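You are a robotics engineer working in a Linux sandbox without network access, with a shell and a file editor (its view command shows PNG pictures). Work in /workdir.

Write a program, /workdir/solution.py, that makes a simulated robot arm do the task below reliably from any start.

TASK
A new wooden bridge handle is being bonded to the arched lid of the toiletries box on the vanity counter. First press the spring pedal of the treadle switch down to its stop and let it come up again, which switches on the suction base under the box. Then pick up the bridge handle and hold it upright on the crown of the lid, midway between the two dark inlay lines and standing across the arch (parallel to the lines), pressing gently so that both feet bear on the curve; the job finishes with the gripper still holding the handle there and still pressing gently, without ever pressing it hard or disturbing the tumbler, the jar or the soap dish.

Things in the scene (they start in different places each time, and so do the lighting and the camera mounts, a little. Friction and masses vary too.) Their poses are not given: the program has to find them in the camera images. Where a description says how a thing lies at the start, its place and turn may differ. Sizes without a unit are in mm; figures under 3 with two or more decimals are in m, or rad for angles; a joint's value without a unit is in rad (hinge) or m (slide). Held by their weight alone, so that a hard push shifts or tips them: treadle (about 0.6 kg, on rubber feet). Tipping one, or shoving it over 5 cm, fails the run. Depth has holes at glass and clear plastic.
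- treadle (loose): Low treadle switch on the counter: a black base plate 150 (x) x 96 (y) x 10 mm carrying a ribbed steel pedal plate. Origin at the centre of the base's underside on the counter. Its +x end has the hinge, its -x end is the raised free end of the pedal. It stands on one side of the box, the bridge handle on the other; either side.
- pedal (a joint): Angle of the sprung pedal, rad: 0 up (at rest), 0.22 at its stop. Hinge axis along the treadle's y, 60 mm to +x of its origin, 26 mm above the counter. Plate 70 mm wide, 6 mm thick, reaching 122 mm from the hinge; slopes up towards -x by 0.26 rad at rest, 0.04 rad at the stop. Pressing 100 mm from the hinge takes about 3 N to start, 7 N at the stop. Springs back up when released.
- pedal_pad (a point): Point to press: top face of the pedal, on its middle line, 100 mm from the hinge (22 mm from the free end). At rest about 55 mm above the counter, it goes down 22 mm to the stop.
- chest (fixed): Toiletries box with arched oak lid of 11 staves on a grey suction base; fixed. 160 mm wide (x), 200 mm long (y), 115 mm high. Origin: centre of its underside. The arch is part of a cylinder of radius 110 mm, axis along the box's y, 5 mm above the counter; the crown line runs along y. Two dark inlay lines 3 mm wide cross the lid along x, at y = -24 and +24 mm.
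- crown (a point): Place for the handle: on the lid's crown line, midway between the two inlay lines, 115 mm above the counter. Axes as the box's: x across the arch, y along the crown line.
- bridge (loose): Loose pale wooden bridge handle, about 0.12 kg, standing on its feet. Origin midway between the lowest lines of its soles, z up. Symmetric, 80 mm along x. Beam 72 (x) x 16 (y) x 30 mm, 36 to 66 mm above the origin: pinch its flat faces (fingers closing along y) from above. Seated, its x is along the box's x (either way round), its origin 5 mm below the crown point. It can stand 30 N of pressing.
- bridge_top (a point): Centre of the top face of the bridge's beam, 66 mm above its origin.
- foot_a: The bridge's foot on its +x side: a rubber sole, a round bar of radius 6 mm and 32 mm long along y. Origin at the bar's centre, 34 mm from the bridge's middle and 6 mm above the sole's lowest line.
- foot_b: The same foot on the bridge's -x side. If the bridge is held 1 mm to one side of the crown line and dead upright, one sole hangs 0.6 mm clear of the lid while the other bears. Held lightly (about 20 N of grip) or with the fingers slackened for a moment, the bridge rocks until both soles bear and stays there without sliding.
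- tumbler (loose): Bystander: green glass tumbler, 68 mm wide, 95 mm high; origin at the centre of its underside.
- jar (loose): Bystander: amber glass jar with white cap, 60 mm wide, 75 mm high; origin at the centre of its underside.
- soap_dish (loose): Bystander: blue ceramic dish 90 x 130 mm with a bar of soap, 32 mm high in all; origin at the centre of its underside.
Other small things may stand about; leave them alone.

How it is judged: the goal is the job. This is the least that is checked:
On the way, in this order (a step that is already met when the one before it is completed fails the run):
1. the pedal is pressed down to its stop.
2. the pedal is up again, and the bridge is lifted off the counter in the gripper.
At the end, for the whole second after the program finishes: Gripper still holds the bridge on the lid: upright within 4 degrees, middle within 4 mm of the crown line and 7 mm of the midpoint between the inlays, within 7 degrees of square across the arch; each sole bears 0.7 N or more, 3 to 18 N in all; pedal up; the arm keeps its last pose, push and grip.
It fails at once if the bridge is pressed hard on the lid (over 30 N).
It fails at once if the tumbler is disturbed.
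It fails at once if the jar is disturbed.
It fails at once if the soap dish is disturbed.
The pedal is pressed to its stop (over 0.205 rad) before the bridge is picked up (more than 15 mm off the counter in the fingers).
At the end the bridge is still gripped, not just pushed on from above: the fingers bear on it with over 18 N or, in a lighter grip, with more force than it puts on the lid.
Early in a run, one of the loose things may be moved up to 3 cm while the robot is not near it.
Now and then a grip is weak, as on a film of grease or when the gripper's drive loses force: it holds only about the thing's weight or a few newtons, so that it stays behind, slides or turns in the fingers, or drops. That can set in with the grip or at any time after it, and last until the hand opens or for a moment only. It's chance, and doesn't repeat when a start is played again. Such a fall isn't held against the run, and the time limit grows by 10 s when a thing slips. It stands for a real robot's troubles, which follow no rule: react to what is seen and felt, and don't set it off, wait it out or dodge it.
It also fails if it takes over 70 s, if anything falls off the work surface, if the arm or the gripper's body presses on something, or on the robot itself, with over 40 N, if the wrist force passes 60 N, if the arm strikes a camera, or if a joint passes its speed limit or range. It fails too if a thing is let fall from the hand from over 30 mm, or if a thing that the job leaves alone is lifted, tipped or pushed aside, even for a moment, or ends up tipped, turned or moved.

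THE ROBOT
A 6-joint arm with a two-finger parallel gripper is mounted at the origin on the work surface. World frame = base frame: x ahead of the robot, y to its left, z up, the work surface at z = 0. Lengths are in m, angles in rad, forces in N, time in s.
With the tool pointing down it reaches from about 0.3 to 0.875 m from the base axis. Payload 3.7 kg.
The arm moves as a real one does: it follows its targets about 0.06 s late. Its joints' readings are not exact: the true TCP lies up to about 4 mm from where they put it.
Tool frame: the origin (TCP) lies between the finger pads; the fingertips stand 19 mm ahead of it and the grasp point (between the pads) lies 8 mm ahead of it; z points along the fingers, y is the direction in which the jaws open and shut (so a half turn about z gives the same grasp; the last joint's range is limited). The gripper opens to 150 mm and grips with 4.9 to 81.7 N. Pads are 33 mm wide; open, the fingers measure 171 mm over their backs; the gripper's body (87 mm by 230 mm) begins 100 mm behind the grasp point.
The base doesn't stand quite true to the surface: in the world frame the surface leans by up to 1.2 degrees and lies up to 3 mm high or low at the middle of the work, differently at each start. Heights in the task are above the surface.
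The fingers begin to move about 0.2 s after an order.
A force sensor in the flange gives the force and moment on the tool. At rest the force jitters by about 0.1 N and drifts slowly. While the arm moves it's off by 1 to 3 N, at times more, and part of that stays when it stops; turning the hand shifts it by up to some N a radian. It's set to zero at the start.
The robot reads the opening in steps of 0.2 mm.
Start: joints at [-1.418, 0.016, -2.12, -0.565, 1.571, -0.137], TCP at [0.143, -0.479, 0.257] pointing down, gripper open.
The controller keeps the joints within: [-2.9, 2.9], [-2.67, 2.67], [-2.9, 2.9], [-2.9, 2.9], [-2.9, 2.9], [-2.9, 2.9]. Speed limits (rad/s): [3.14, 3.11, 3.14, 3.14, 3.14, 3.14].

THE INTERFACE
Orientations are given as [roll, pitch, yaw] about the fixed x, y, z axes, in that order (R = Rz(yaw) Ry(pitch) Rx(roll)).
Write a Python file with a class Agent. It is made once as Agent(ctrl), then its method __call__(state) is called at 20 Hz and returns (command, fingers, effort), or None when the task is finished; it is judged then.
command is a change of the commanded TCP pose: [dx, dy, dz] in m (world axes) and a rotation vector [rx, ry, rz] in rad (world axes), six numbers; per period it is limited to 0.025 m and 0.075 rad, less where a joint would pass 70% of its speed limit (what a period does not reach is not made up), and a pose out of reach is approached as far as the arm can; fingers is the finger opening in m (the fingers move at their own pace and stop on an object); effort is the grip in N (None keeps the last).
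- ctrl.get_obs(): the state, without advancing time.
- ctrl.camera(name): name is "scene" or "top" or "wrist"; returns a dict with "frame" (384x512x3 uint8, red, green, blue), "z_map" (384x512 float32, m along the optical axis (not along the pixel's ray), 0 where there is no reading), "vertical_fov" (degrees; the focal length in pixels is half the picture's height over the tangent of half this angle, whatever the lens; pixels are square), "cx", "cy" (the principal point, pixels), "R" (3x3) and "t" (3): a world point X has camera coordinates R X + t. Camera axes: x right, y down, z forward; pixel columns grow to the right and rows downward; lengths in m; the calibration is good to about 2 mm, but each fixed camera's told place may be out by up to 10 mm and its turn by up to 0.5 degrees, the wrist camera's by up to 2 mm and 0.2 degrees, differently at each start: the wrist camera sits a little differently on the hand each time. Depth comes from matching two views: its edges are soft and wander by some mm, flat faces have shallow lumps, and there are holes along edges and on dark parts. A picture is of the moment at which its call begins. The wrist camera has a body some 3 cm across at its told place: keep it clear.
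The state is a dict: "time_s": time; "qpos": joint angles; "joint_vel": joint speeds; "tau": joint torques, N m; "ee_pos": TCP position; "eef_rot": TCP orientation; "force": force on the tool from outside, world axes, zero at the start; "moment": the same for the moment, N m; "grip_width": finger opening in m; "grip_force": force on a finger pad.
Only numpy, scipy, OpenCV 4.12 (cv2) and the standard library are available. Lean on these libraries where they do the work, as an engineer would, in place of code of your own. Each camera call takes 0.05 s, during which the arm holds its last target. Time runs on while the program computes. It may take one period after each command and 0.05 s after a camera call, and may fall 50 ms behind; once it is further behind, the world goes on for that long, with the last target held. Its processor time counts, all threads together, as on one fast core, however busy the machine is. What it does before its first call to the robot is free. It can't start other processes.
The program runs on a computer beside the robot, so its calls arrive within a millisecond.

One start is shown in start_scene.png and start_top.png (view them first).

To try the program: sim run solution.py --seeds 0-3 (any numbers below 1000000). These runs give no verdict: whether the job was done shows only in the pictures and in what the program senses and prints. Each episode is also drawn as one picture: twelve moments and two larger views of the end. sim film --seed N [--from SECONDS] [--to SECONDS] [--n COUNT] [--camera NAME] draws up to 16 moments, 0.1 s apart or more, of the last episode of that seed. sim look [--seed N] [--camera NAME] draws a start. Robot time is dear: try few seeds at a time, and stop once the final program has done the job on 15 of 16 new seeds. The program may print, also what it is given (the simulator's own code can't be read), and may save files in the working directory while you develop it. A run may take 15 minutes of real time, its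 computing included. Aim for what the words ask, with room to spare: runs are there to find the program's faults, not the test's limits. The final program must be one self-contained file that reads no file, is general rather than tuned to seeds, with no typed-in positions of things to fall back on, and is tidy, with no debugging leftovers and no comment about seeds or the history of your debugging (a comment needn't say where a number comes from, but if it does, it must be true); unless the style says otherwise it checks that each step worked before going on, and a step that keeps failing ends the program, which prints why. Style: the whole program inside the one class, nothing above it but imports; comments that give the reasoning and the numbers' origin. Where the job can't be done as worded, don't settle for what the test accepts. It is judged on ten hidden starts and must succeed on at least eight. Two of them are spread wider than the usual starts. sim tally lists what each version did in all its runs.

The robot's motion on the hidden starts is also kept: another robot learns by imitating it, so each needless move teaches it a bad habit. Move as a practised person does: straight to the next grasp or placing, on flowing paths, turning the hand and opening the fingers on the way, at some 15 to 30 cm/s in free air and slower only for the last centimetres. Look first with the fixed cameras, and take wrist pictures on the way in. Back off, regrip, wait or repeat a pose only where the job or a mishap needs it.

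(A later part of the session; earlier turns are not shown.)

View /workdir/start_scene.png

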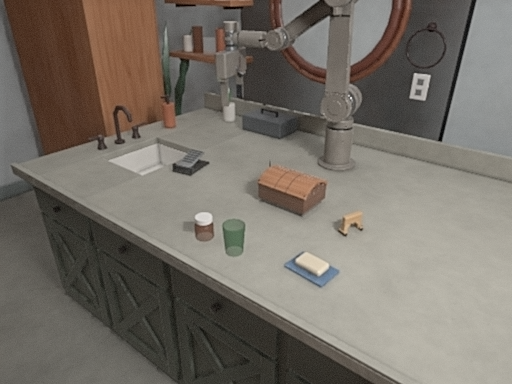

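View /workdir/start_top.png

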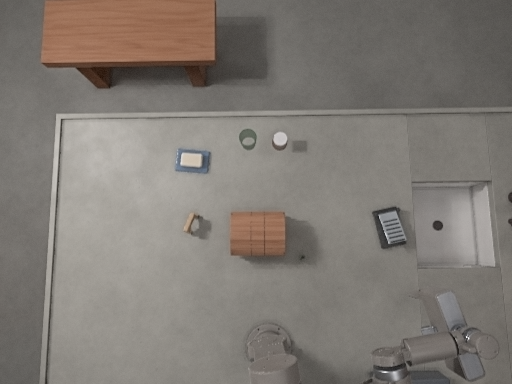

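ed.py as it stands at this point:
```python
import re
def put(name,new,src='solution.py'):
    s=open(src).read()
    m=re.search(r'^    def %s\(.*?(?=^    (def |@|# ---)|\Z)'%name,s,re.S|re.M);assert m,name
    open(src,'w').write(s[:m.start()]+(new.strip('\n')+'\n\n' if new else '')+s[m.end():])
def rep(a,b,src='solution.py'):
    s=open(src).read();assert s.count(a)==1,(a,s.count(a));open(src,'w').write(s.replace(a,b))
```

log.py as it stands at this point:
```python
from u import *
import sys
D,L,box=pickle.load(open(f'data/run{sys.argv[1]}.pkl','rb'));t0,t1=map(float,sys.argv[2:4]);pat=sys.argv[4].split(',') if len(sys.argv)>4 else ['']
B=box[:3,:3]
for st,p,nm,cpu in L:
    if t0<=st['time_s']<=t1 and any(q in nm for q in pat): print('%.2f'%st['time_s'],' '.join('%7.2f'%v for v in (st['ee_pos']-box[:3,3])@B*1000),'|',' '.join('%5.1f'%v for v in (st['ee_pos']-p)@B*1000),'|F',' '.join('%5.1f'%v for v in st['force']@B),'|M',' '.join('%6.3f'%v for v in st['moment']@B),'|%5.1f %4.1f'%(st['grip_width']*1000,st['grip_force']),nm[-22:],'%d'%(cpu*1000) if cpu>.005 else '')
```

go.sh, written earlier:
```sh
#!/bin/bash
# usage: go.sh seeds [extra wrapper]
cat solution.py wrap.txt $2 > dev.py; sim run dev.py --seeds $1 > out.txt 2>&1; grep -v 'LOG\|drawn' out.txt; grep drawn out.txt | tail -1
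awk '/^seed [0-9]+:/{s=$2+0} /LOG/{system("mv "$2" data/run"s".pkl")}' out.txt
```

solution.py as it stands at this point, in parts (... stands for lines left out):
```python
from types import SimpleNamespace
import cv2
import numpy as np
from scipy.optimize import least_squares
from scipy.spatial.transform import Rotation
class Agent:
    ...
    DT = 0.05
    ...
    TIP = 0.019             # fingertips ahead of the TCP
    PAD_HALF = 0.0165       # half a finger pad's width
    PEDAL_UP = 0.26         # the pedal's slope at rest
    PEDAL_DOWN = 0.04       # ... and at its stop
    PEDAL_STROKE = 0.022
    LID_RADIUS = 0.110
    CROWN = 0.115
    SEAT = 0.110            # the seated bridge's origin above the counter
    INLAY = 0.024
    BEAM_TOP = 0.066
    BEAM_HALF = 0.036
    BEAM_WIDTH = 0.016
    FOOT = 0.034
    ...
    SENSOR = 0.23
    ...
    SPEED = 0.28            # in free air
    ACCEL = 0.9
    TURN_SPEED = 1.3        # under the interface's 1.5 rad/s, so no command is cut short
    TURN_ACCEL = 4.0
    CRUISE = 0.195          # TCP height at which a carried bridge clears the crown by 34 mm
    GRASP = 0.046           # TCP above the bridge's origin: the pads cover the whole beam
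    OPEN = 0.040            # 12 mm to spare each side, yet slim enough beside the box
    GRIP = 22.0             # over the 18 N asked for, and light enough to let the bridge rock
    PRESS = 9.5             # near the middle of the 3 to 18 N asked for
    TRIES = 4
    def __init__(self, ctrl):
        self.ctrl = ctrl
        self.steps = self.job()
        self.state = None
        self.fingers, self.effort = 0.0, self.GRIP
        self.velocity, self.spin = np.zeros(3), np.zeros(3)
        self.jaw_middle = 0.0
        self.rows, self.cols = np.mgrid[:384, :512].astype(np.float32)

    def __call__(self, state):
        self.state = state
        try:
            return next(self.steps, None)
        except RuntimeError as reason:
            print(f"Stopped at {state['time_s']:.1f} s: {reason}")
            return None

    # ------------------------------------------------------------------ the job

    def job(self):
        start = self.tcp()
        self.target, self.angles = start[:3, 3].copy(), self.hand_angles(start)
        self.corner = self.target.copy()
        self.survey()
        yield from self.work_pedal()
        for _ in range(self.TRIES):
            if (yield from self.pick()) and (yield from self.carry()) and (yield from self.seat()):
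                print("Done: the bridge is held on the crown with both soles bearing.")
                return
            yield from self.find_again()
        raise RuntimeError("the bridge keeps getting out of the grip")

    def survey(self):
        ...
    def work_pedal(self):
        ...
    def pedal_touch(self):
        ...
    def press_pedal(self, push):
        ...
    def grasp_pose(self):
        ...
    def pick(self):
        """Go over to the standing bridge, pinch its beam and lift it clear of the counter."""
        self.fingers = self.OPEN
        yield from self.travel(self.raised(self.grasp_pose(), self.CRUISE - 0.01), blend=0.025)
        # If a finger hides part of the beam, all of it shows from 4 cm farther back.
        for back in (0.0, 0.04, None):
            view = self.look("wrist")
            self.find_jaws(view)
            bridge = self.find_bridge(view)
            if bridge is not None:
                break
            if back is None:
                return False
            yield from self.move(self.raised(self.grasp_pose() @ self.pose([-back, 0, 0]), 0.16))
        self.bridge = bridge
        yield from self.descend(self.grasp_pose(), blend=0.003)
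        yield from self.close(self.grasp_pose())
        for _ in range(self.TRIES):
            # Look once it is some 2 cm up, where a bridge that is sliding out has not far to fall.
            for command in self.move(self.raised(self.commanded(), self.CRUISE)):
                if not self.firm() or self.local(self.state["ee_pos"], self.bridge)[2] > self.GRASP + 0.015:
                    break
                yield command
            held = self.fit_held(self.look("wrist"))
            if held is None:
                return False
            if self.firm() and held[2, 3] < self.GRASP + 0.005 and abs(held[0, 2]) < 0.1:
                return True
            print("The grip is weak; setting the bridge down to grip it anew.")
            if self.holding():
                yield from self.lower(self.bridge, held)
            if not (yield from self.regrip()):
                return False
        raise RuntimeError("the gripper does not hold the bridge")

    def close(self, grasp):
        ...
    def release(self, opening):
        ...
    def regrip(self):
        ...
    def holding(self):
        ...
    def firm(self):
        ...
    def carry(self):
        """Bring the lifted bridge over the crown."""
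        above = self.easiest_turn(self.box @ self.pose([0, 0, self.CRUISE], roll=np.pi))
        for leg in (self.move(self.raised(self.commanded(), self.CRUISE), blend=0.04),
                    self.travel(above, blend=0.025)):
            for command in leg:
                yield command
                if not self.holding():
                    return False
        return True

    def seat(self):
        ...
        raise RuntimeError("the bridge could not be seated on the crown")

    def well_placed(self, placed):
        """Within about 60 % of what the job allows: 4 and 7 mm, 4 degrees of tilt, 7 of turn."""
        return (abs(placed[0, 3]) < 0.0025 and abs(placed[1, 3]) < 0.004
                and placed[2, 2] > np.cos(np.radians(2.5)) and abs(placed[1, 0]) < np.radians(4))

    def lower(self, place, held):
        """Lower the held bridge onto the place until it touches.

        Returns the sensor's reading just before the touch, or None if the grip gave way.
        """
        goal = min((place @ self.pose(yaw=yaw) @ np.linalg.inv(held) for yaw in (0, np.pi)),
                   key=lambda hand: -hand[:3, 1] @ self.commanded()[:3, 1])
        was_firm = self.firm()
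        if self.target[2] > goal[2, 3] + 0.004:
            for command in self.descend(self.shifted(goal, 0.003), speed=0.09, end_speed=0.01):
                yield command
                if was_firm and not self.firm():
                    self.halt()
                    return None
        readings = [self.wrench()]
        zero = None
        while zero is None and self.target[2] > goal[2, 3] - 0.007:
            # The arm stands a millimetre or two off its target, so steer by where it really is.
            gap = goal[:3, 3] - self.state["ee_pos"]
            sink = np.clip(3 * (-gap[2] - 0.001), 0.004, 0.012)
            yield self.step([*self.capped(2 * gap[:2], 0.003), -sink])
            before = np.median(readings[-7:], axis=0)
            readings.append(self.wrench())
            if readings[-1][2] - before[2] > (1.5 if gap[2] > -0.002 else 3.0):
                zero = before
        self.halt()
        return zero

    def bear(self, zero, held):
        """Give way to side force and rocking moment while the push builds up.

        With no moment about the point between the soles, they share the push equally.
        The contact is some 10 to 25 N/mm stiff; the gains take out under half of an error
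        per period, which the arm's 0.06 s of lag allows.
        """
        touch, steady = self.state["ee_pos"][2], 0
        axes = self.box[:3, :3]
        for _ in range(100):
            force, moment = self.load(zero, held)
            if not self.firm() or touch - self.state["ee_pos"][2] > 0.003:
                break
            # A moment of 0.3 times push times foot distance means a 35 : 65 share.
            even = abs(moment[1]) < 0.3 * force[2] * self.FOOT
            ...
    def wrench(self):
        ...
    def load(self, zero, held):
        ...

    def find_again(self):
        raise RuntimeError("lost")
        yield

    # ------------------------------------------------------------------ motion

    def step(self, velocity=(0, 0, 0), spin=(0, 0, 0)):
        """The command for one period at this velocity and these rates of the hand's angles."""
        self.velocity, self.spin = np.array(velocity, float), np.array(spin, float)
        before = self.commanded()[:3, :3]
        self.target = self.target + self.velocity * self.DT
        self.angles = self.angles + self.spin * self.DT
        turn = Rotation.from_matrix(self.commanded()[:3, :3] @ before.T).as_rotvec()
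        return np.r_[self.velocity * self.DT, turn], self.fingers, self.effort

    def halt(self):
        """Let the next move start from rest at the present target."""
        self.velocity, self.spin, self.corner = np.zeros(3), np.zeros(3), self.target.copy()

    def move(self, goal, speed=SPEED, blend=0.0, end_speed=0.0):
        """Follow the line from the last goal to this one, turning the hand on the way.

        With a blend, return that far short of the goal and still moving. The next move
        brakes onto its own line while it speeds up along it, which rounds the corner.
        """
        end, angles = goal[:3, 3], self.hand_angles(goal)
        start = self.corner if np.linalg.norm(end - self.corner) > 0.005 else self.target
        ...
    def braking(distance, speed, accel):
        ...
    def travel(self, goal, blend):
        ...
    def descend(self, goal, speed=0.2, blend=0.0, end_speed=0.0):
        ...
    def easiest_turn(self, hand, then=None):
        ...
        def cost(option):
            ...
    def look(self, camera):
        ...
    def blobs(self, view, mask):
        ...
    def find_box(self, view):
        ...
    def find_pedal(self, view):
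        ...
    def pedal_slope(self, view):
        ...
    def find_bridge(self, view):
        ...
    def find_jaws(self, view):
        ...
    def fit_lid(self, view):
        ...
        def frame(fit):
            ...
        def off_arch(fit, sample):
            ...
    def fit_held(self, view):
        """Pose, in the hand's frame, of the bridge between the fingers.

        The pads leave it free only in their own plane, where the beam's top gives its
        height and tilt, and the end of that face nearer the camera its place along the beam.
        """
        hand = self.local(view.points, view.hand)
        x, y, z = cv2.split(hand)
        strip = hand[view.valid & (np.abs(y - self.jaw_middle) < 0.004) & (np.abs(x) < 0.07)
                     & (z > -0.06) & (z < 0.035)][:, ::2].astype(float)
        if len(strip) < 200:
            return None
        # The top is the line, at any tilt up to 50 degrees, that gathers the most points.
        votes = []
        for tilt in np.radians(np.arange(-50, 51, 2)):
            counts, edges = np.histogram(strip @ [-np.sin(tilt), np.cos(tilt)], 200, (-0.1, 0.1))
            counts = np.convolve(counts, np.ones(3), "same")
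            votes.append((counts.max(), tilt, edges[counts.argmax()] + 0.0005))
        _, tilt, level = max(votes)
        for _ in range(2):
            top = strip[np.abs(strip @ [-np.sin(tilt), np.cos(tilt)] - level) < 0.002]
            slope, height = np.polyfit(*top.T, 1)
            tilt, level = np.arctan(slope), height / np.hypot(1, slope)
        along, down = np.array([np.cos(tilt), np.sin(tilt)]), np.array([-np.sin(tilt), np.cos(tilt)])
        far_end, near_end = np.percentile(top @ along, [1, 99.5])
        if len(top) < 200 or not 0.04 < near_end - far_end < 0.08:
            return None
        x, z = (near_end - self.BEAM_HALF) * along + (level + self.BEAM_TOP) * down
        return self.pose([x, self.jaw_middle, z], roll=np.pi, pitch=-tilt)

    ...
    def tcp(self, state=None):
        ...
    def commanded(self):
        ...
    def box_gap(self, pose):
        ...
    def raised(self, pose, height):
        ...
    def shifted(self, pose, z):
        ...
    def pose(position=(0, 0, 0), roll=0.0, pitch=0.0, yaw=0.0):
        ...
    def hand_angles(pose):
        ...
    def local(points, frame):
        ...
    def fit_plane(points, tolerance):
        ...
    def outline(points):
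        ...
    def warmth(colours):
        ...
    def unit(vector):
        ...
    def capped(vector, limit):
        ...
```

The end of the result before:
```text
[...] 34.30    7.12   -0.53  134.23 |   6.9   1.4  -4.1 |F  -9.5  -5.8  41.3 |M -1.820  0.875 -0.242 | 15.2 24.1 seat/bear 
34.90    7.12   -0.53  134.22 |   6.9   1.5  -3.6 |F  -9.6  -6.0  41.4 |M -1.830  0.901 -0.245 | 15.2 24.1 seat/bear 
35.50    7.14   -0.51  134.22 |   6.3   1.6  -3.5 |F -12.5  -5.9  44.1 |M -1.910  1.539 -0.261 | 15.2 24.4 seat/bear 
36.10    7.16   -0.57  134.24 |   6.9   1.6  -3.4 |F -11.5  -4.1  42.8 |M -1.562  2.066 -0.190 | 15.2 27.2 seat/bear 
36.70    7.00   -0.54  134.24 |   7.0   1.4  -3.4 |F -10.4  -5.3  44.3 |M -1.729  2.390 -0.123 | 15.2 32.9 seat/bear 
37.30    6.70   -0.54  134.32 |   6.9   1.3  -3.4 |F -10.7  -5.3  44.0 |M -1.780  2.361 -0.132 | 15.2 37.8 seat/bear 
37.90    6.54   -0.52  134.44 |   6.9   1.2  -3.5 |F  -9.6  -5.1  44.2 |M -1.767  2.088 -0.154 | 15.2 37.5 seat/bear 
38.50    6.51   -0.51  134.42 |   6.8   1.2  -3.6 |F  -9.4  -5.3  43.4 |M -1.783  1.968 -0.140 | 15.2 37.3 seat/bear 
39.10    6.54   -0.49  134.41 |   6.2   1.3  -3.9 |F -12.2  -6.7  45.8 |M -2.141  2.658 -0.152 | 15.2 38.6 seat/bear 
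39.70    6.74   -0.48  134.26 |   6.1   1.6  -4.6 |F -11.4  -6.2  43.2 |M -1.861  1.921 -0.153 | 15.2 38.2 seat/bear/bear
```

```bash
cd /workdir; cat > e2.py <<'E'
from ed import *
put('__call__','''
    def __call__(self, state):
        if self.state is None:
            start = self.tcp(state)
            self.target, self.angles = start[:3, 3], self.hand_angles(start)
            self.halt()
        self.state = state
        before = self.commanded()
        try:
            next(self.steps)
        except StopIteration:
            return None
        except RuntimeError as reason:
            print(f"Stopped at {state['time_s']:.1f} s: {reason}")
            return None
        after = self.commanded()
        turn = Rotation.from_matrix(after[:3, :3] @ before[:3, :3].T).as_rotvec()
        return np.r_[after[:3, 3] - before[:3, 3], turn], self.fingers, self.effort
''')
rep('''        start = self.tcp()
        self.target, self.angles = start[:3, 3].copy(), self.hand_angles(start)
        self.corner = self.target.copy()
''','')
rep("        self.velocity, self.spin = np.zeros(3), np.zeros(3)\n        self.jaw","        self.jaw")
put('step','''
    def step(self, velocity=(0, 0, 0), spin=(0, 0, 0)):
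        """Advance the commanded pose by one period at this velocity and these angle rates."""
        self.velocity, self.spin = np.array(velocity, float), np.array(spin, float)
        self.target = self.target + self.velocity * self.DT
        self.angles = self.angles + self.spin * self.DT

    @staticmethod
    def until(motion, alarm):
        """Run the motion unless the alarm cuts it short; tell whether it did."""
        for _ in motion:
            yield
            if alarm():
                return True
        return False
''')
rep('''            for command in self.move(self.raised(self.commanded(), self.CRUISE)):
                if not self.firm() or self.local(self.state["ee_pos"], self.bridge)[2] > self.GRASP + 0.015:
                    break
                yield command
''','''            off_counter = self.state["ee_pos"][2] + 0.015
            yield from self.until(self.move(self.raised(self.commanded(), self.CRUISE), speed=0.15),
                                  lambda: not self.firm() or self.state["ee_pos"][2] > off_counter)
''')
rep('''            for command in leg:
                yield command
                if not self.holding():
                    return False
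''','''            if (yield from self.until(leg, lambda: not self.holding())):
                return False
''')
put('lower','''
    def lower(self, place, held):
        """Lower the held bridge onto the place until it touches.

        Returns the sensor's reading just before the touch, or None if the bridge has
        moved in the grip, so that it touched too early or not at all.
        """
        goal = max((place @ self.pose(yaw=yaw) @ np.linalg.inv(held) for yaw in (0, np.pi)),
                   key=lambda hand: hand[:3, 1] @ self.commanded()[:3, 1])
        was_firm, free = self.firm(), self.state["force"][2]

        def upset():
            return self.state["force"][2] - free > 6.0 or (was_firm and not self.firm())

        def close_above():
            return self.state["ee_pos"][2] + 0.1 * self.velocity[2] < goal[2, 3] + 0.001

        yield from self.until(self.descend(self.shifted(goal, 0.004), speed=0.08, end_speed=0.01),
                              lambda: upset() or close_above())
        readings, zero = [self.wrench()], None
        while zero is None and not upset() and len(readings) < 80:
            # The arm stands a millimetre or two off its target, so steer by where it really is.
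            gap = goal[:3, 3] - self.state["ee_pos"]
            if gap[2] > 0.003:
                break
            yield self.step([*self.capped(2 * gap[:2], 0.003), np.clip(3 * (gap[2] + 0.001), -0.012, -0.004)])
            before = np.median(readings[-7:], axis=0)
            readings.append(self.wrench())
            if gap[2] > -0.002 and readings[-1][2] - before[2] > 1.5:
                zero = before
        self.halt()
        if zero is None and upset():
            yield self.step([0, 0, np.clip((self.state["ee_pos"][2] + 0.003 - self.target[2]) / self.DT, 0, 0.3)])
            for _ in range(3):
                yield self.step()
            self.halt()
        return zero
''')
rep("near_end - self.BEAM_HALF) * along","near_end + 0.0005 - self.BEAM_HALF) * along")
rep("        x, z = (near_end","        # Soft depth edges take about 0.5 mm off the end.\n        x, z = (near_end")
E
python3 e2.py;  ./go.sh 2-3 rock.txt; python3 log.py 2 0 70 seat 2>/dev/null| head -60
```

```text
seed 2: ran (23.75 s)
  peaks (forces smoothed over 0.04 s; joint_speed as a share of its limit): {'wrist_N': 17.48, 'joint_speed': 0.38}
  printed:
    rock+ 0.39 [-2.3 -1.4 11.4] [-0.074 -0.227  0.009] cop 19.9
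    rock+ 0.68 [-0.8 -0.3 10. ] [-0.106 -0.385 -0.034] cop 38.3
    rock+ 0.97 [-1.4 -0.4 11.1] [-0.11  -0.466 -0.036] cop 41.9
    rock+ 1.25 [-0.7 -0.2 10. ] [-0.055 -0.511 -0.032] cop 50.9
    side 1.25 [ 0.2 -0.1  8.1] [-0.054 -0.41  -0.047] cop 50.6
    side 1.25 [ 0.4 -0.   8. ] [-0.09  -0.338 -0.014] cop 42.2
    side 1.25 [0.9 0.1 8.7] [-0.044 -0.407 -0.002] cop 46.7
    side 1.25 [0.9 0.  8.5] [-0.01  -0.417 -0.006] cop 48.8
    side 1.25 [0.7 0.1 8.5] [-0.03  -0.465 -0.011] cop 54.4
    side 1.25 [0.2 0.2 8.4] [-0.056 -0.447 -0.   ] cop 53.3
    rock- 0.97 [-2.  -0.3  9. ] [ 0.016 -0.383 -0.018] cop 42.7
    rock- 0.68 [-1.8  0.7  9.6] [-0.043 -0.361  0.025] cop 37.5
    rock- 0.39 [-0.3  1.3  8.2] [-0.127 -0.335  0.018] cop 40.8
    rock- 0.11 [0.3 1.1 7.2] [-0.124 -0.145  0.018] cop 20.1
    rock- -0.18 [0.4 0.4 8.8] [-0.115  0.237 -0.005] cop -26.9
    rock- -0.47 [-0.7 -0.3 10.8] [-0.091  0.244  0.007] cop -22.6
    rock- -0.75 [-0.3 -0.2 11.9] [-0.161  0.366  0.023] cop -30.7
    rock- -1.04 [ 0.1 -0.3 11.9] [-0.071  0.339  0.026] cop -28.5
    side -1.04 [1.1 0.2 9.9] [-0.056  0.227 -0.008] cop -22.8
    side -1.04 [1.7 0.2 9.6] [-0.038  0.299 -0.001] cop -31.1
    side -1.04 [1.5 0.2 9.6] [-0.038  0.222 -0.005] cop -23.2
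    side -1.04 [1.6 0.1 9.5] [-0.016  0.229  0.007] cop -24.2
    side -1.04 [1.6 0.1 9.7] [-0.02   0.265  0.002] cop -27.5
    side -1.04 [0.3 0.1 8.5] [-0.121  0.174  0.023] cop -20.6
    Done: the bridge is held on the crown with both soles bearing.
seed 3: ran (21.8 s)
  peaks (forces smoothed over 0.04 s; joint_speed as a share of its limit): {'wrist_N': 20.91, 'joint_speed': 0.36}
  printed:
    rock+ -1.04 [-0.2  0.6  1.9] [-0.048 -0.028 -0.009] cop 15.0
    rock+ -0.75 [0.1 0.6 2.1] [-0.073  0.031  0.015] cop -14.8
    rock+ -0.47 [-5.5  1.5 11.7] [-0.141 -0.315 -0.003] cop 26.9
    rock+ -0.18 [-1.3  0.7  7.2] [-0.176 -0.323  0.013] cop 44.8
    side -0.18 [-1.8  0.8  6.9] [-0.134 -0.334  0.01 ] cop 48.5
    side -0.18 [-0.1  0.5  7.6] [-0.146 -0.346  0.013] cop 45.7
    side -0.18 [1.  0.3 6.1] [-0.146 -0.289 -0.   ] cop 47.4
    side -0.18 [ 3.  -0.4  5.4] [-0.01  -0.23  -0.006] cop 43.0
    side -0.18 [-2.   0.6 12.7] [-0.105 -0.446  0.017] cop 35.0
    side -0.18 [-1.5 -0.  12.6] [-0.083 -0.374  0.009] cop 29.7
    rock- -0.47 [ 3.6 -1.1  6.8] [-0.028 -0.118  0.015] cop 17.4
    rock- -0.75 [ 1.8 -1.7  9.2] [ 0.017  0.012 -0.009] cop -1.3
    rock- -1.04 [ 1.8 -1.   9.9] [0.009 0.24  0.017] cop -24.4
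    rock- -1.33 [ 0.5 -0.6 11.6] [0.006 0.301 0.035] cop -26.0
    rock- -1.61 [ 0.1 -0.  11.6] [-0.123  0.268  0.022] cop -23.1
    rock- -1.90 [ 0.8  0.2 11.3] [-0.171  0.432  0.024] cop -38.2
    rock- -2.19 [ 0.5 -0.1 11.2] [-0.083  0.432  0.013] cop -38.5
    rock- -2.47 [ 0.7  0.1 11.3] [-0.12   0.561  0.01 ] cop -49.8
    side -2.47 [ 0.8  0.2 11.6] [-0.152  0.47  -0.   ] cop -40.4
    side -2.47 [ 0.8  0.2 11.9] [-0.137  0.496  0.016] cop -41.7
    side -2.47 [1.9 0.  9.7] [-0.131  0.46   0.031] cop -47.6
    side -2.47 [ 2.3 -0.3 10.1] [-0.088  0.441  0.014] cop -43.9
    side -2.47 [ 1.2 -0.2  9.5] [-0.081  0.388  0.015] cop -40.9
    side -2.47 [ 0.7 -0.1  8.8] [-0.044  0.478  0.003] cop -54.6
    Done: the bridge is held on the crown with both soles bearing.
2 run
seed 3 drawn, picture: /workdir/pics/film_15_3.png
12.40    8.77  -28.98  204.55 |   4.4 -18.0   4.8 |F  -1.1   2.8  -0.7 |M  0.091  0.015 -0.017 | 15.8 22.0 seat/lower/until 29
12.50    7.14  -15.87  204.16 |   4.7 -10.3   8.5 |F   1.0  -0.1  -1.0 |M -0.061 -0.062  0.005 | 15.8 22.0 seat/lower/until 
12.55    5.98  -11.95  202.72 |   4.6  -9.6  11.1 |F   0.4  -0.3  -0.9 |M -0.111 -0.027  0.010 | 15.8 22.0 seat/lower/until 
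12.60    4.51   -6.80  199.83 |   3.6  -5.6  12.2 |F  -0.8   1.1  -0.8 |M  0.081  0.004 -0.016 | 15.8 22.0 seat/lower/until 
12.65    2.79   -3.18  195.23 |   2.0  -2.3  11.7 |F  -0.7   2.2  -0.1 |M  0.112  0.056  0.003 | 15.8 22.0 seat/lower/until 
12.70    1.60   -1.70  190.05 |   0.9  -1.0  10.5 |F  -0.3   1.3  -0.3 |M  0.066  0.059 -0.012 | 15.8 22.0 seat/lower/until 
12.75    1.07   -1.54  185.06 |   0.4  -0.8   9.5 |F  -0.2   2.4  -0.9 |M  0.013  0.010 -0.007 | 15.8 22.0 seat/lower/until 
12.80    0.96   -1.70  180.52 |   0.3  -0.9   8.9 |F  -0.7   2.2  -1.0 |M -0.007  0.007 -0.021 | 15.8 22.0 seat/lower/until 
12.85    0.98   -1.74  176.33 |   0.3  -0.9   8.7 |F  -1.0   2.4  -0.2 |M -0.025  0.005 -0.013 | 15.8 22.0 seat/lower/until 
12.90    1.05   -1.77  172.27 |   0.4  -0.9   8.4 |F  -1.0   1.8  -1.3 |M -0.022  0.013 -0.012 | 15.8 22.0 seat/lower/until 
12.95    1.12   -1.81  168.32 |   0.5  -0.9   5.9 |F   0.2   1.3  -0.9 |M -0.022 -0.007 -0.003 | 15.8 22.0 seat/lower/until 
13.00    0.91   -1.95  164.48 |   0.3  -1.0   2.7 |F  -0.3   1.3  -1.9 |M -0.018 -0.011 -0.013 | 15.8 22.0 seat/lower/until 
13.05    0.43   -2.21  161.78 |  -0.2  -1.4   0.5 |F  -0.4   2.1  -2.1 |M -0.034  0.019 -0.007 | 15.8 22.0 seat/lower 
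13.10    0.41   -2.20  160.92 |  -0.3  -1.5  -0.1 |F  -0.4   1.6  -1.5 |M -0.042  0.013  0.008 | 15.8 22.0 seat/lower 
13.15    0.79   -1.92  161.18 |   0.1  -1.4   0.6 |F  -0.2   1.5  -1.0 |M -0.025  0.006 -0.019 | 15.8 22.0 seat/lower 
13.20    1.01   -1.61  161.47 |   0.4  -1.1   1.3 |F  -0.7   1.4  -1.4 |M -0.021 -0.006 -0.019 | 15.8 22.0 seat/lower 
13.25    1.17   -1.31  161.64 |   0.6  -0.8   1.9 |F  -1.2   1.6  -0.7 |M -0.004  0.011 -0.014 | 15.8 22.0 seat/lower 
13.30    1.34   -1.05  161.62 |   0.8  -0.6   2.3 |F  -1.1   1.6  -0.9 |M  0.002 -0.003 -0.003 | 15.8 22.0 seat/lower 
13.35    1.44   -0.86  161.37 |   1.0  -0.4   2.4 |F  -0.6   1.3  -1.5 |M  0.002 -0.009 -0.013 | 15.8 22.0 seat/lower 
13.40    1.32   -0.81  160.86 |   0.9  -0.3   2.2 |F  -0.5   1.1  -0.8 |M -0.004 -0.003 -0.001 | 15.8 22.0 seat/lower 
13.45    1.09   -0.86  160.24 |   0.8  -0.4   1.8 |F  -1.0   0.9  -1.2 |M -0.020  0.021 -0.003 | 15.8 22.0 seat/lower 
13.50    0.85   -0.92  159.68 |   0.5  -0.4   1.5 |F  -0.6   1.3  -1.1 |M -0.010  0.004 -0.019 | 15.8 22.0 seat/lower 
13.55    0.70   -0.95  159.29 |   0.4  -0.4   1.3 |F  -0.9   1.3  -1.4 |M -0.001 -0.002 -0.011 | 15.8 22.0 seat/lower 
13.60    0.66   -0.97  159.05 |   0.4  -0.5   1.2 |F  -0.8   1.1  -1.1 |M -0.012 -0.007 -0.005 | 15.8 22.0 seat/lower 
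13.65    0.66   -0.95  158.85 |   0.4  -0.4   1.2 |F  -0.5   1.7  -1.0 |M -0.013 -0.003 -0.023 | 15.8 22.0 seat/lower 
13.70    0.68   -0.95  158.67 |   0.4  -0.4   1.3 |F  -0.5   1.4  -1.3 |M -0.033  0.008 -0.013 | 15.8 22.0 seat/lower 
13.75    0.68   -0.96  158.46 |   0.4  -0.4   1.2 |F  -0.6   1.7  -1.1 |M -0.012 -0.007 -0.010 | 15.8 22.0 seat/lower 
13.80    0.66   -0.94  158.25 |   0.4  -0.4   1.2 |F  -0.4   1.5  -1.3 |M -0.028  0.006 -0.006 | 15.8 22.0 seat/lower 
13.85    0.64   -0.96  158.02 |   0.3  -0.4   1.2 |F  -0.3   1.2  -1.3 |M -0.005  0.002 -0.004 | 15.8 22.0 seat/lower 
13.90    0.61   -0.97  157.80 |   0.3  -0.4   1.2 |F  -0.1   1.8  -1.3 |M -0.025  0.012 -0.013 | 15.8 22.0 seat/lower 
13.95    0.63   -0.98  157.60 |   0.3  -0.5   1.2 |F  -0.4   1.6  -1.1 |M -0.015  0.012 -0.017 | 15.8 22.0 seat/lower 
14.00    0.70   -0.96  157.48 |   0.4  -0.4   1.2 |F  -1.3   0.7   1.0 |M -0.201  0.340  0.021 | 15.8 22.0 seat/bear/bear 
14.05    0.76   -0.94  157.41 |   0.4  -0.4   1.3 |F  -1.9   0.5   3.3 |M -0.347  0.598  0.035 | 15.8 22.0 seat/bear/bear 
14.10    0.77   -0.94  157.38 |   0.4  -0.3   1.3 |F  -2.1   0.1   4.9 |M -0.404  0.686  0.037 | 15.8 22.0 seat/bear/bear 
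14.15    0.76   -0.92  157.36 |   0.4  -0.3   1.3 |F  -2.2  -0.2   5.2 |M -0.501  0.672  0.045 | 15.8 22.0 seat/bear/bear 
14.20    0.78   -0.91  157.35 |   0.4  -0.2   1.4 |F  -2.1  -0.9   5.7 |M -0.635  0.629  0.049 | 15.8 22.0 seat/bear/bear 
14.25    0.80   -0.87  157.35 |   0.5  -0.1   1.4 |F  -2.1  -0.9   5.8 |M -0.730  0.670  0.051 | 15.8 22.0 seat/bear/bear 
14.30    0.82   -0.86  157.36 |   0.5  -0.1   1.5 |F  -2.0  -1.0   6.0 |M -0.774  0.590  0.040 | 15.8 22.0 seat/bear/bear 
14.35    0.81   -0.85  157.34 |   0.5  -0.0   1.5 |F  -2.2  -1.4   6.0 |M -0.825  0.519  0.032 | 15.8 22.0 seat/bear/bear 
14.40    0.84   -0.84  157.35 |   0.5   0.1   1.5 |F  -2.0  -1.4   5.8 |M -0.791  0.557  0.030 | 15.8 22.0 seat/bear/bear 
14.45    0.84   -0.87  157.33 |   0.5   0.1   1.6 |F  -2.0  -1.1   6.2 |M -0.771  0.525  0.003 | 15.8 22.0 seat/bear/bear 
14.50    0.86   -0.86  157.34 |   0.6   0.2   1.6 |F  -2.1  -1.4   6.5 |M -0.765  0.520  0.022 | 15.8 22.0 seat/bear/bear 
14.55    0.85   -0.88  157.31 |   0.6   0.2   1.6 |F  -2.4  -1.1   6.5 |M -0.757  0.539  0.011 | 15.8 22.0 seat/bear/bear 
14.60    0.86   -0.87  157.34 |   0.7   0.2   1.7 |F  -2.3  -0.9   6.9 |M -0.730  0.571  0.028 | 15.8 22.0 seat/bear/bear 
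14.65    0.87   -0.89  157.33 |   0.7   0.3   1.7 |F  -2.4  -1.1   7.0 |M -0.729  0.604  0.025 | 15.8 22.0 seat/bear/bear 
14.70    0.89   -0.90  157.34 |   0.7   0.3   1.7 |F  -2.7  -0.9   7.1 |M -0.727  0.652  0.014 | 15.8 22.0 seat/bear/bear 
14.75    0.86   -0.91  157.31 |   0.7   0.4   1.7 |F  -2.2  -0.8   7.7 |M -0.669  0.590  0.015 | 15.8 22.0 seat/bear/bear 
14.80    0.86   -0.92  157.30 |   0.8   0.4   1.7 |F  -2.4  -0.7   7.9 |M -0.648  0.527  0.008 | 15.8 22.0 seat/bear/bear 
14.85    0.88   -0.93  157.31 |   0.8   0.4   1.7 |F  -2.7  -0.7   8.2 |M -0.638  0.594  0.020 | 15.8 22.0 seat/bear/bear 
14.90    0.89   -0.93  157.32 |   0.9   0.5   1.7 |F  -2.7  -0.5   8.4 |M -0.601  0.601  0.023 | 15.8 22.0 seat/bear/bear 
14.95    0.89   -0.94  157.30 |   1.0   0.5   1.7 |F  -2.8  -0.3   8.3 |M -0.614  0.605  0.009 | 15.8 22.0 seat/bear/bear 
15.00    0.89   -0.93  157.32 |   1.0   0.5   1.7 |F  -2.7  -0.3   8.3 |M -0.605  0.611  0.009 | 15.8 22.0 seat/bear/bear 
15.05    0.89   -0.93  157.32 |   1.0   0.6   1.7 |F  -2.6  -0.4   8.3 |M -0.618  0.608  0.000 | 15.8 22.0 seat/bear 
15.10    0.89   -0.92  157.31 |   1.0   0.6   1.7 |F  -3.1  -0.4   8.4 |M -0.608  0.616  0.017 | 15.8 22.0 seat/bear 
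15.15    0.88   -0.95  157.30 |   1.0   0.6   1.7 |F  -2.3  -0.1   9.8 |M -0.513  0.423  0.004 | 15.8 22.0 seat/bear 
15.20    0.89   -0.96  157.28 |   1.0   0.7   1.6 |F  -2.5   0.0  10.0 |M -0.487  0.459 -0.001 | 15.8 22.0 seat/bear 
15.25    0.92   -0.96  157.29 |   1.0   0.7   1.6 |F  -2.7  -0.1   9.9 |M -0.488  0.477 -0.002 | 15.8 22.0 seat/bear 
15.30    0.95   -0.97  157.30 |   1.1   0.7   1.6 |F  -2.8   0.1  10.2 |M -0.476  0.442 -0.000 | 15.8 22.0 seat/bear 
15.35    0.98   -0.96  157.31 |   1.1   0.7   1.5 |F  -3.2   0.1  10.0 |M -0.431  0.390  0.003 | 15.8 22.0 seat/bear 
15.40    1.01   -0.98  157.32 |   1.1   0.8   1.5 |F  -2.7   0.3  10.6 |M -0.416  0.348 -0.020 | 15.8 22.0 seat/bear
```

```bash
cd /workdir; python3 log.py 3 0 70 seat 2>/dev/null| sed -n 12,75p | cut -c1-125
```

```text
12.05   -0.00   -1.85  162.55 |  -0.1  -0.8   2.5 |F  -2.6  -0.2  -2.3 |M  0.005  0.067 -0.001 | 15.8 21.9 seat/lower 
12.10   -0.41   -1.78  160.71 |  -0.5  -0.8   1.1 |F  -2.7  -0.1  -1.7 |M  0.011  0.082 -0.013 | 15.8 21.9 seat/lower 
12.15   -0.16   -1.84  160.33 |  -0.2  -0.9   1.2 |F  -2.3   0.1  -1.5 |M  0.022  0.073 -0.005 | 15.8 21.9 seat/lower 
12.20    0.39   -1.91  160.51 |   0.3  -1.1   1.9 |F  -2.6   0.0  -1.2 |M  0.016  0.046 -0.003 | 15.8 21.9 seat/lower 
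12.25    0.74   -1.85  160.52 |   0.8  -1.1   2.4 |F  -2.1  -0.1  -1.0 |M  0.010  0.039  0.009 | 15.8 21.9 seat/lower 
12.30    0.78   -1.68  160.17 |   0.9  -1.0   2.4 |F  -2.6   0.1  -1.0 |M  0.027  0.053  0.003 | 15.8 21.9 seat/lower 
12.35    0.59   -1.47  159.57 |   0.8  -0.8   2.2 |F  -2.2   0.2  -1.2 |M  0.024  0.055 -0.005 | 15.8 21.9 seat/lower 
12.40    0.31   -1.26  158.87 |   0.5  -0.6   1.7 |F  -2.3  -0.1  -0.7 |M  0.016  0.053 -0.016 | 15.8 21.9 seat/lower 
12.45    0.04   -1.08  158.23 |   0.3  -0.4   1.3 |F  -2.3  -0.2  -1.3 |M  0.014  0.069 -0.016 | 15.8 21.9 seat/lower 
12.50   -0.11   -0.98  157.79 |   0.1  -0.3   1.0 |F  -2.4   0.0  -1.2 |M  0.006  0.066 -0.006 | 15.8 21.9 seat/lower 
12.55   -0.14   -0.94  157.50 |   0.1  -0.2   0.9 |F  -2.7   0.0  -1.2 |M  0.024  0.065  0.001 | 15.8 21.9 seat/lower 
12.60   -0.12   -0.91  157.29 |   0.1  -0.2   0.9 |F  -2.3   0.3  -1.1 |M  0.017  0.066 -0.004 | 15.8 21.9 seat/lower 
12.65   -0.08   -0.92  157.09 |   0.1  -0.1   0.9 |F  -2.3   0.1  -1.5 |M  0.007  0.050 -0.016 | 15.8 21.9 seat/lower 
12.70   -0.09   -0.92  156.85 |   0.1  -0.1   0.9 |F  -2.7   0.2  -1.4 |M  0.016  0.066 -0.002 | 15.8 21.9 seat/lower 
12.75   -0.10   -0.91  156.62 |   0.1  -0.1   0.9 |F  -2.5  -0.3  -1.3 |M  0.020  0.066 -0.013 | 15.8 21.9 seat/lower 
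12.80   -0.07   -0.94  156.43 |   0.1  -0.1   0.9 |F  -2.6   0.2   0.1 |M  0.043  0.108 -0.001 | 15.8 21.9 seat/lower 
12.85    0.04   -0.96  156.33 |   0.3  -0.1   0.9 |F  -3.6   0.3   1.8 |M  0.109  0.431  0.010 | 15.8 21.9 seat/bear/bear 
12.90    0.09   -0.97  156.21 |   0.3  -0.1   0.9 |F  -4.2   1.0   4.0 |M  0.200  0.707  0.006 | 15.8 21.9 seat/bear/bear 
12.95    0.15   -0.98  156.17 |   0.4  -0.2   0.9 |F  -4.5   0.9   6.1 |M  0.248  0.843 -0.008 | 15.8 21.9 seat/bear/bear 
13.00    0.15   -1.02  156.16 |   0.4  -0.2   0.9 |F  -4.1   0.8   6.3 |M  0.205  0.735  0.001 | 15.8 21.9 seat/bear/bear 
13.05    0.16   -1.00  156.16 |   0.4  -0.2   0.9 |F  -4.5   0.9   6.1 |M  0.229  0.823 -0.027 | 15.8 21.9 seat/bear/bear 
13.10    0.19   -1.00  156.14 |   0.4  -0.2   0.9 |F  -4.9   0.8   7.1 |M  0.229  0.860 -0.022 | 15.8 21.9 seat/bear/bear 
13.15    0.22   -1.01  156.12 |   0.5  -0.3   0.9 |F  -5.4   0.8   7.7 |M  0.231  1.023 -0.004 | 15.8 21.9 seat/bear/bear 
13.20    0.15   -0.89  155.99 |   0.4  -0.2   1.0 |F  -2.3   1.9   0.9 |M  0.430 -0.053 -0.026 | 15.8 14.9 seat/bear 
13.25   -0.09   -0.79  155.75 |   0.1  -0.1   0.9 |F  -2.1   0.3   0.8 |M  0.106 -0.053 -0.018 | 16.1 10.7 seat/bear 
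13.30   -0.28   -0.79  155.48 |  -0.1  -0.1   0.7 |F  -2.5   0.4   0.7 |M  0.122  0.017 -0.012 | 16.1 10.3 seat/bear 
13.35   -0.30   -0.79  155.26 |  -0.2  -0.1   0.7 |F  -2.5   0.4   1.1 |M  0.105  0.061 -0.008 | 16.1 10.2 seat/bear 
13.40   -0.23   -0.80  155.07 |  -0.2  -0.1   0.6 |F  -2.5   0.5   0.8 |M  0.119  0.076 -0.014 | 16.1 10.2 seat/bear 
13.45   -0.17   -0.80  154.89 |  -0.2  -0.1   0.6 |F  -2.6   0.7   0.6 |M  0.130  0.090 -0.013 | 16.1 10.2 seat/bear 
13.50   -0.11   -0.80  154.74 |  -0.2  -0.1   0.6 |F  -2.3   0.8   0.6 |M  0.140  0.074 -0.014 | 16.1 10.2 seat/bear 
13.55   -0.05   -0.78  154.58 |  -0.1  -0.1   0.6 |F  -2.6   0.8   0.7 |M  0.136  0.071 -0.002 | 16.1 10.2 seat/bear 
13.60    0.01   -0.80  154.43 |  -0.1  -0.2   0.6 |F  -2.5   0.7   0.2 |M  0.134  0.090 -0.004 | 16.1 10.2 seat/bear 
13.65    0.08   -0.80  154.30 |  -0.1  -0.2   0.6 |F  -1.9   0.9   0.5 |M  0.122  0.083  0.000 | 16.1 10.2 seat/bear 
13.70    0.11   -0.79  154.14 |  -0.1  -0.2   0.6 |F  -2.3   0.7   0.8 |M  0.112  0.069  0.010 | 15.8 10.2 seat/bear 
13.75    0.18   -0.79  154.00 |  -0.1  -0.2   0.6 |F  -2.7   0.3   1.2 |M  0.092  0.083 -0.019 | 15.8 10.2 seat/bear 
13.80    0.26   -0.80  153.87 |  -0.0  -0.2   0.6 |F  -4.8   0.8   4.3 |M  0.170  0.550 -0.006 | 15.8 22.0 seat/bear 
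13.85    0.33   -0.81  153.83 |   0.1  -0.2   0.5 |F  -7.3   1.0   8.0 |M  0.302  1.204 -0.010 | 15.8 22.0 seat/bear 
13.90    0.39   -0.81  153.83 |   0.2  -0.3   0.5 |F  -7.7   1.4   8.8 |M  0.292  1.269 -0.004 | 15.8 22.0 seat/bear 
13.95    0.44   -0.82  153.82 |   0.3  -0.3   0.5 |F  -7.9   1.6  10.4 |M  0.296  1.310 -0.007 | 15.8 22.0 seat/bear 
14.00    0.49   -0.84  153.81 |   0.5  -0.3   0.4 |F  -9.2   1.7  12.5 |M  0.350  1.539  0.008 | 15.8 22.0 seat/bear 
14.05    0.53   -0.83  153.80 |   0.6  -0.4   0.3 |F  -9.5   1.7  13.8 |M  0.354  1.638  0.018 | 15.8 22.0 seat/bear 
14.10    0.56   -0.83  153.84 |   0.7  -0.4   0.3 |F  -6.1   1.1   9.1 |M  0.166  0.715  0.017 | 15.8 22.0 seat/bear 
14.15    0.56   -0.81  153.89 |   0.6  -0.4   0.4 |F  -3.9   0.6   6.3 |M  0.076  0.165  0.016 | 15.8 22.0 seat/bear 
14.20    0.59   -0.81  153.93 |   0.7  -0.4   0.5 |F  -3.7   0.8   5.9 |M  0.055  0.130  0.007 | 15.8 22.0 seat/bear 
14.25    0.65   -0.82  153.94 |   0.9  -0.4   0.5 |F  -4.7   1.0   7.3 |M  0.132  0.424  0.029 | 15.8 22.0 seat/bear 
14.30    0.66   -0.80  153.93 |   1.0  -0.4   0.5 |F  -4.7   0.6   7.5 |M  0.116  0.416  0.019 | 15.8 22.0 seat/bear 
14.35    0.65   -0.81  153.94 |   1.1  -0.4   0.5 |F  -4.6   0.4   7.5 |M  0.130  0.410  0.008 | 15.8 22.0 seat/bear 
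14.40    0.65   -0.81  153.93 |   1.1  -0.4   0.5 |F  -4.6   0.6   6.9 |M  0.117  0.375  0.015 | 15.8 22.0 seat/bear 
14.45    0.65   -0.81  153.96 |   1.2  -0.5   0.6 |F  -4.3   0.9   5.6 |M  0.104  0.271  0.004 | 15.8 22.0 seat/bear 
14.50    0.64   -0.81  153.97 |   1.3  -0.5   0.7 |F  -3.9   0.8   5.2 |M  0.102  0.257  0.014 | 15.8 22.0 seat/bear 
14.55    0.63   -0.81  153.97 |   1.3  -0.5   0.7 |F  -3.5   0.5   5.6 |M  0.070  0.087  0.002 | 15.8 22.0 seat/bear 
14.60    0.60   -0.80  153.94 |   1.4  -0.5   0.8 |F  -3.3   0.6   5.9 |M  0.041 -0.039  0.012 | 15.8 22.0 seat/bear 
14.65    0.58   -0.80  153.92 |   1.4  -0.5   0.8 |F  -2.7   0.4   6.1 |M  0.030 -0.123  0.013 | 15.8 22.0 seat/bear 
14.70    0.57   -0.80  153.92 |   1.4  -0.5   0.8 |F  -2.5   0.6   6.3 |M  0.003 -0.214  0.007 | 15.8 22.0 seat/bear 
14.75    0.58   -0.80  153.94 |   1.5  -0.5   0.9 |F  -2.3   0.6   5.7 |M  0.000 -0.231  0.009 | 15.8 22.0 seat/bear 
14.80    0.56   -0.78  153.93 |   1.5  -0.5   0.9 |F  -2.1   0.4   5.7 |M  0.002 -0.297 -0.001 | 15.8 22.0 seat/bear 
14.85    0.54   -0.79  153.92 |   1.5  -0.5   1.0 |F  -2.2   0.5   5.5 |M -0.003 -0.340  0.000 | 15.8 22.0 seat/bear 
14.90    0.53   -0.78  153.92 |   1.5  -0.5   1.0 |F  -2.0   0.2   5.0 |M -0.026 -0.394  0.002 | 15.8 22.0 seat/bear 
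14.95    0.53   -0.78  153.92 |   1.4  -0.5   1.1 |F  -1.5   0.4   4.8 |M -0.030 -0.459 -0.006 | 15.8 22.0 seat/bear 
15.00    0.52   -0.77  153.93 |   1.4  -0.5   1.2 |F  -1.6   0.4   4.5 |M -0.017 -0.468 -0.007 | 15.8 22.0 seat/bear 
15.05    0.50   -0.78  153.93 |   1.3  -0.5   1.3 |F  -1.2  -0.2   4.1 |M -0.040 -0.588  0.010 | 15.8 22.0 seat/bear 
15.10    0.46   -0.77  153.92 |   1.2  -0.5   1.4 |F  -0.4  -0.2   4.0 |M -0.073 -0.792 -0.012 | 15.8 22.0 seat/bear 
15.15    0.43   -0.75  153.92 |   1.0  -0.5   1.5 |F   0.6   0.0   3.6 |M -0.111 -0.963 -0.011 | 15.8 22.0 seat/bear 
15.20    0.41   -0.75  153.90 |   0.9  -0.5   1.5 |F   0.5  -0.3   4.1 |M -0.093 -0.958 -0.011 | 15.8 22.0 seat/bear
```

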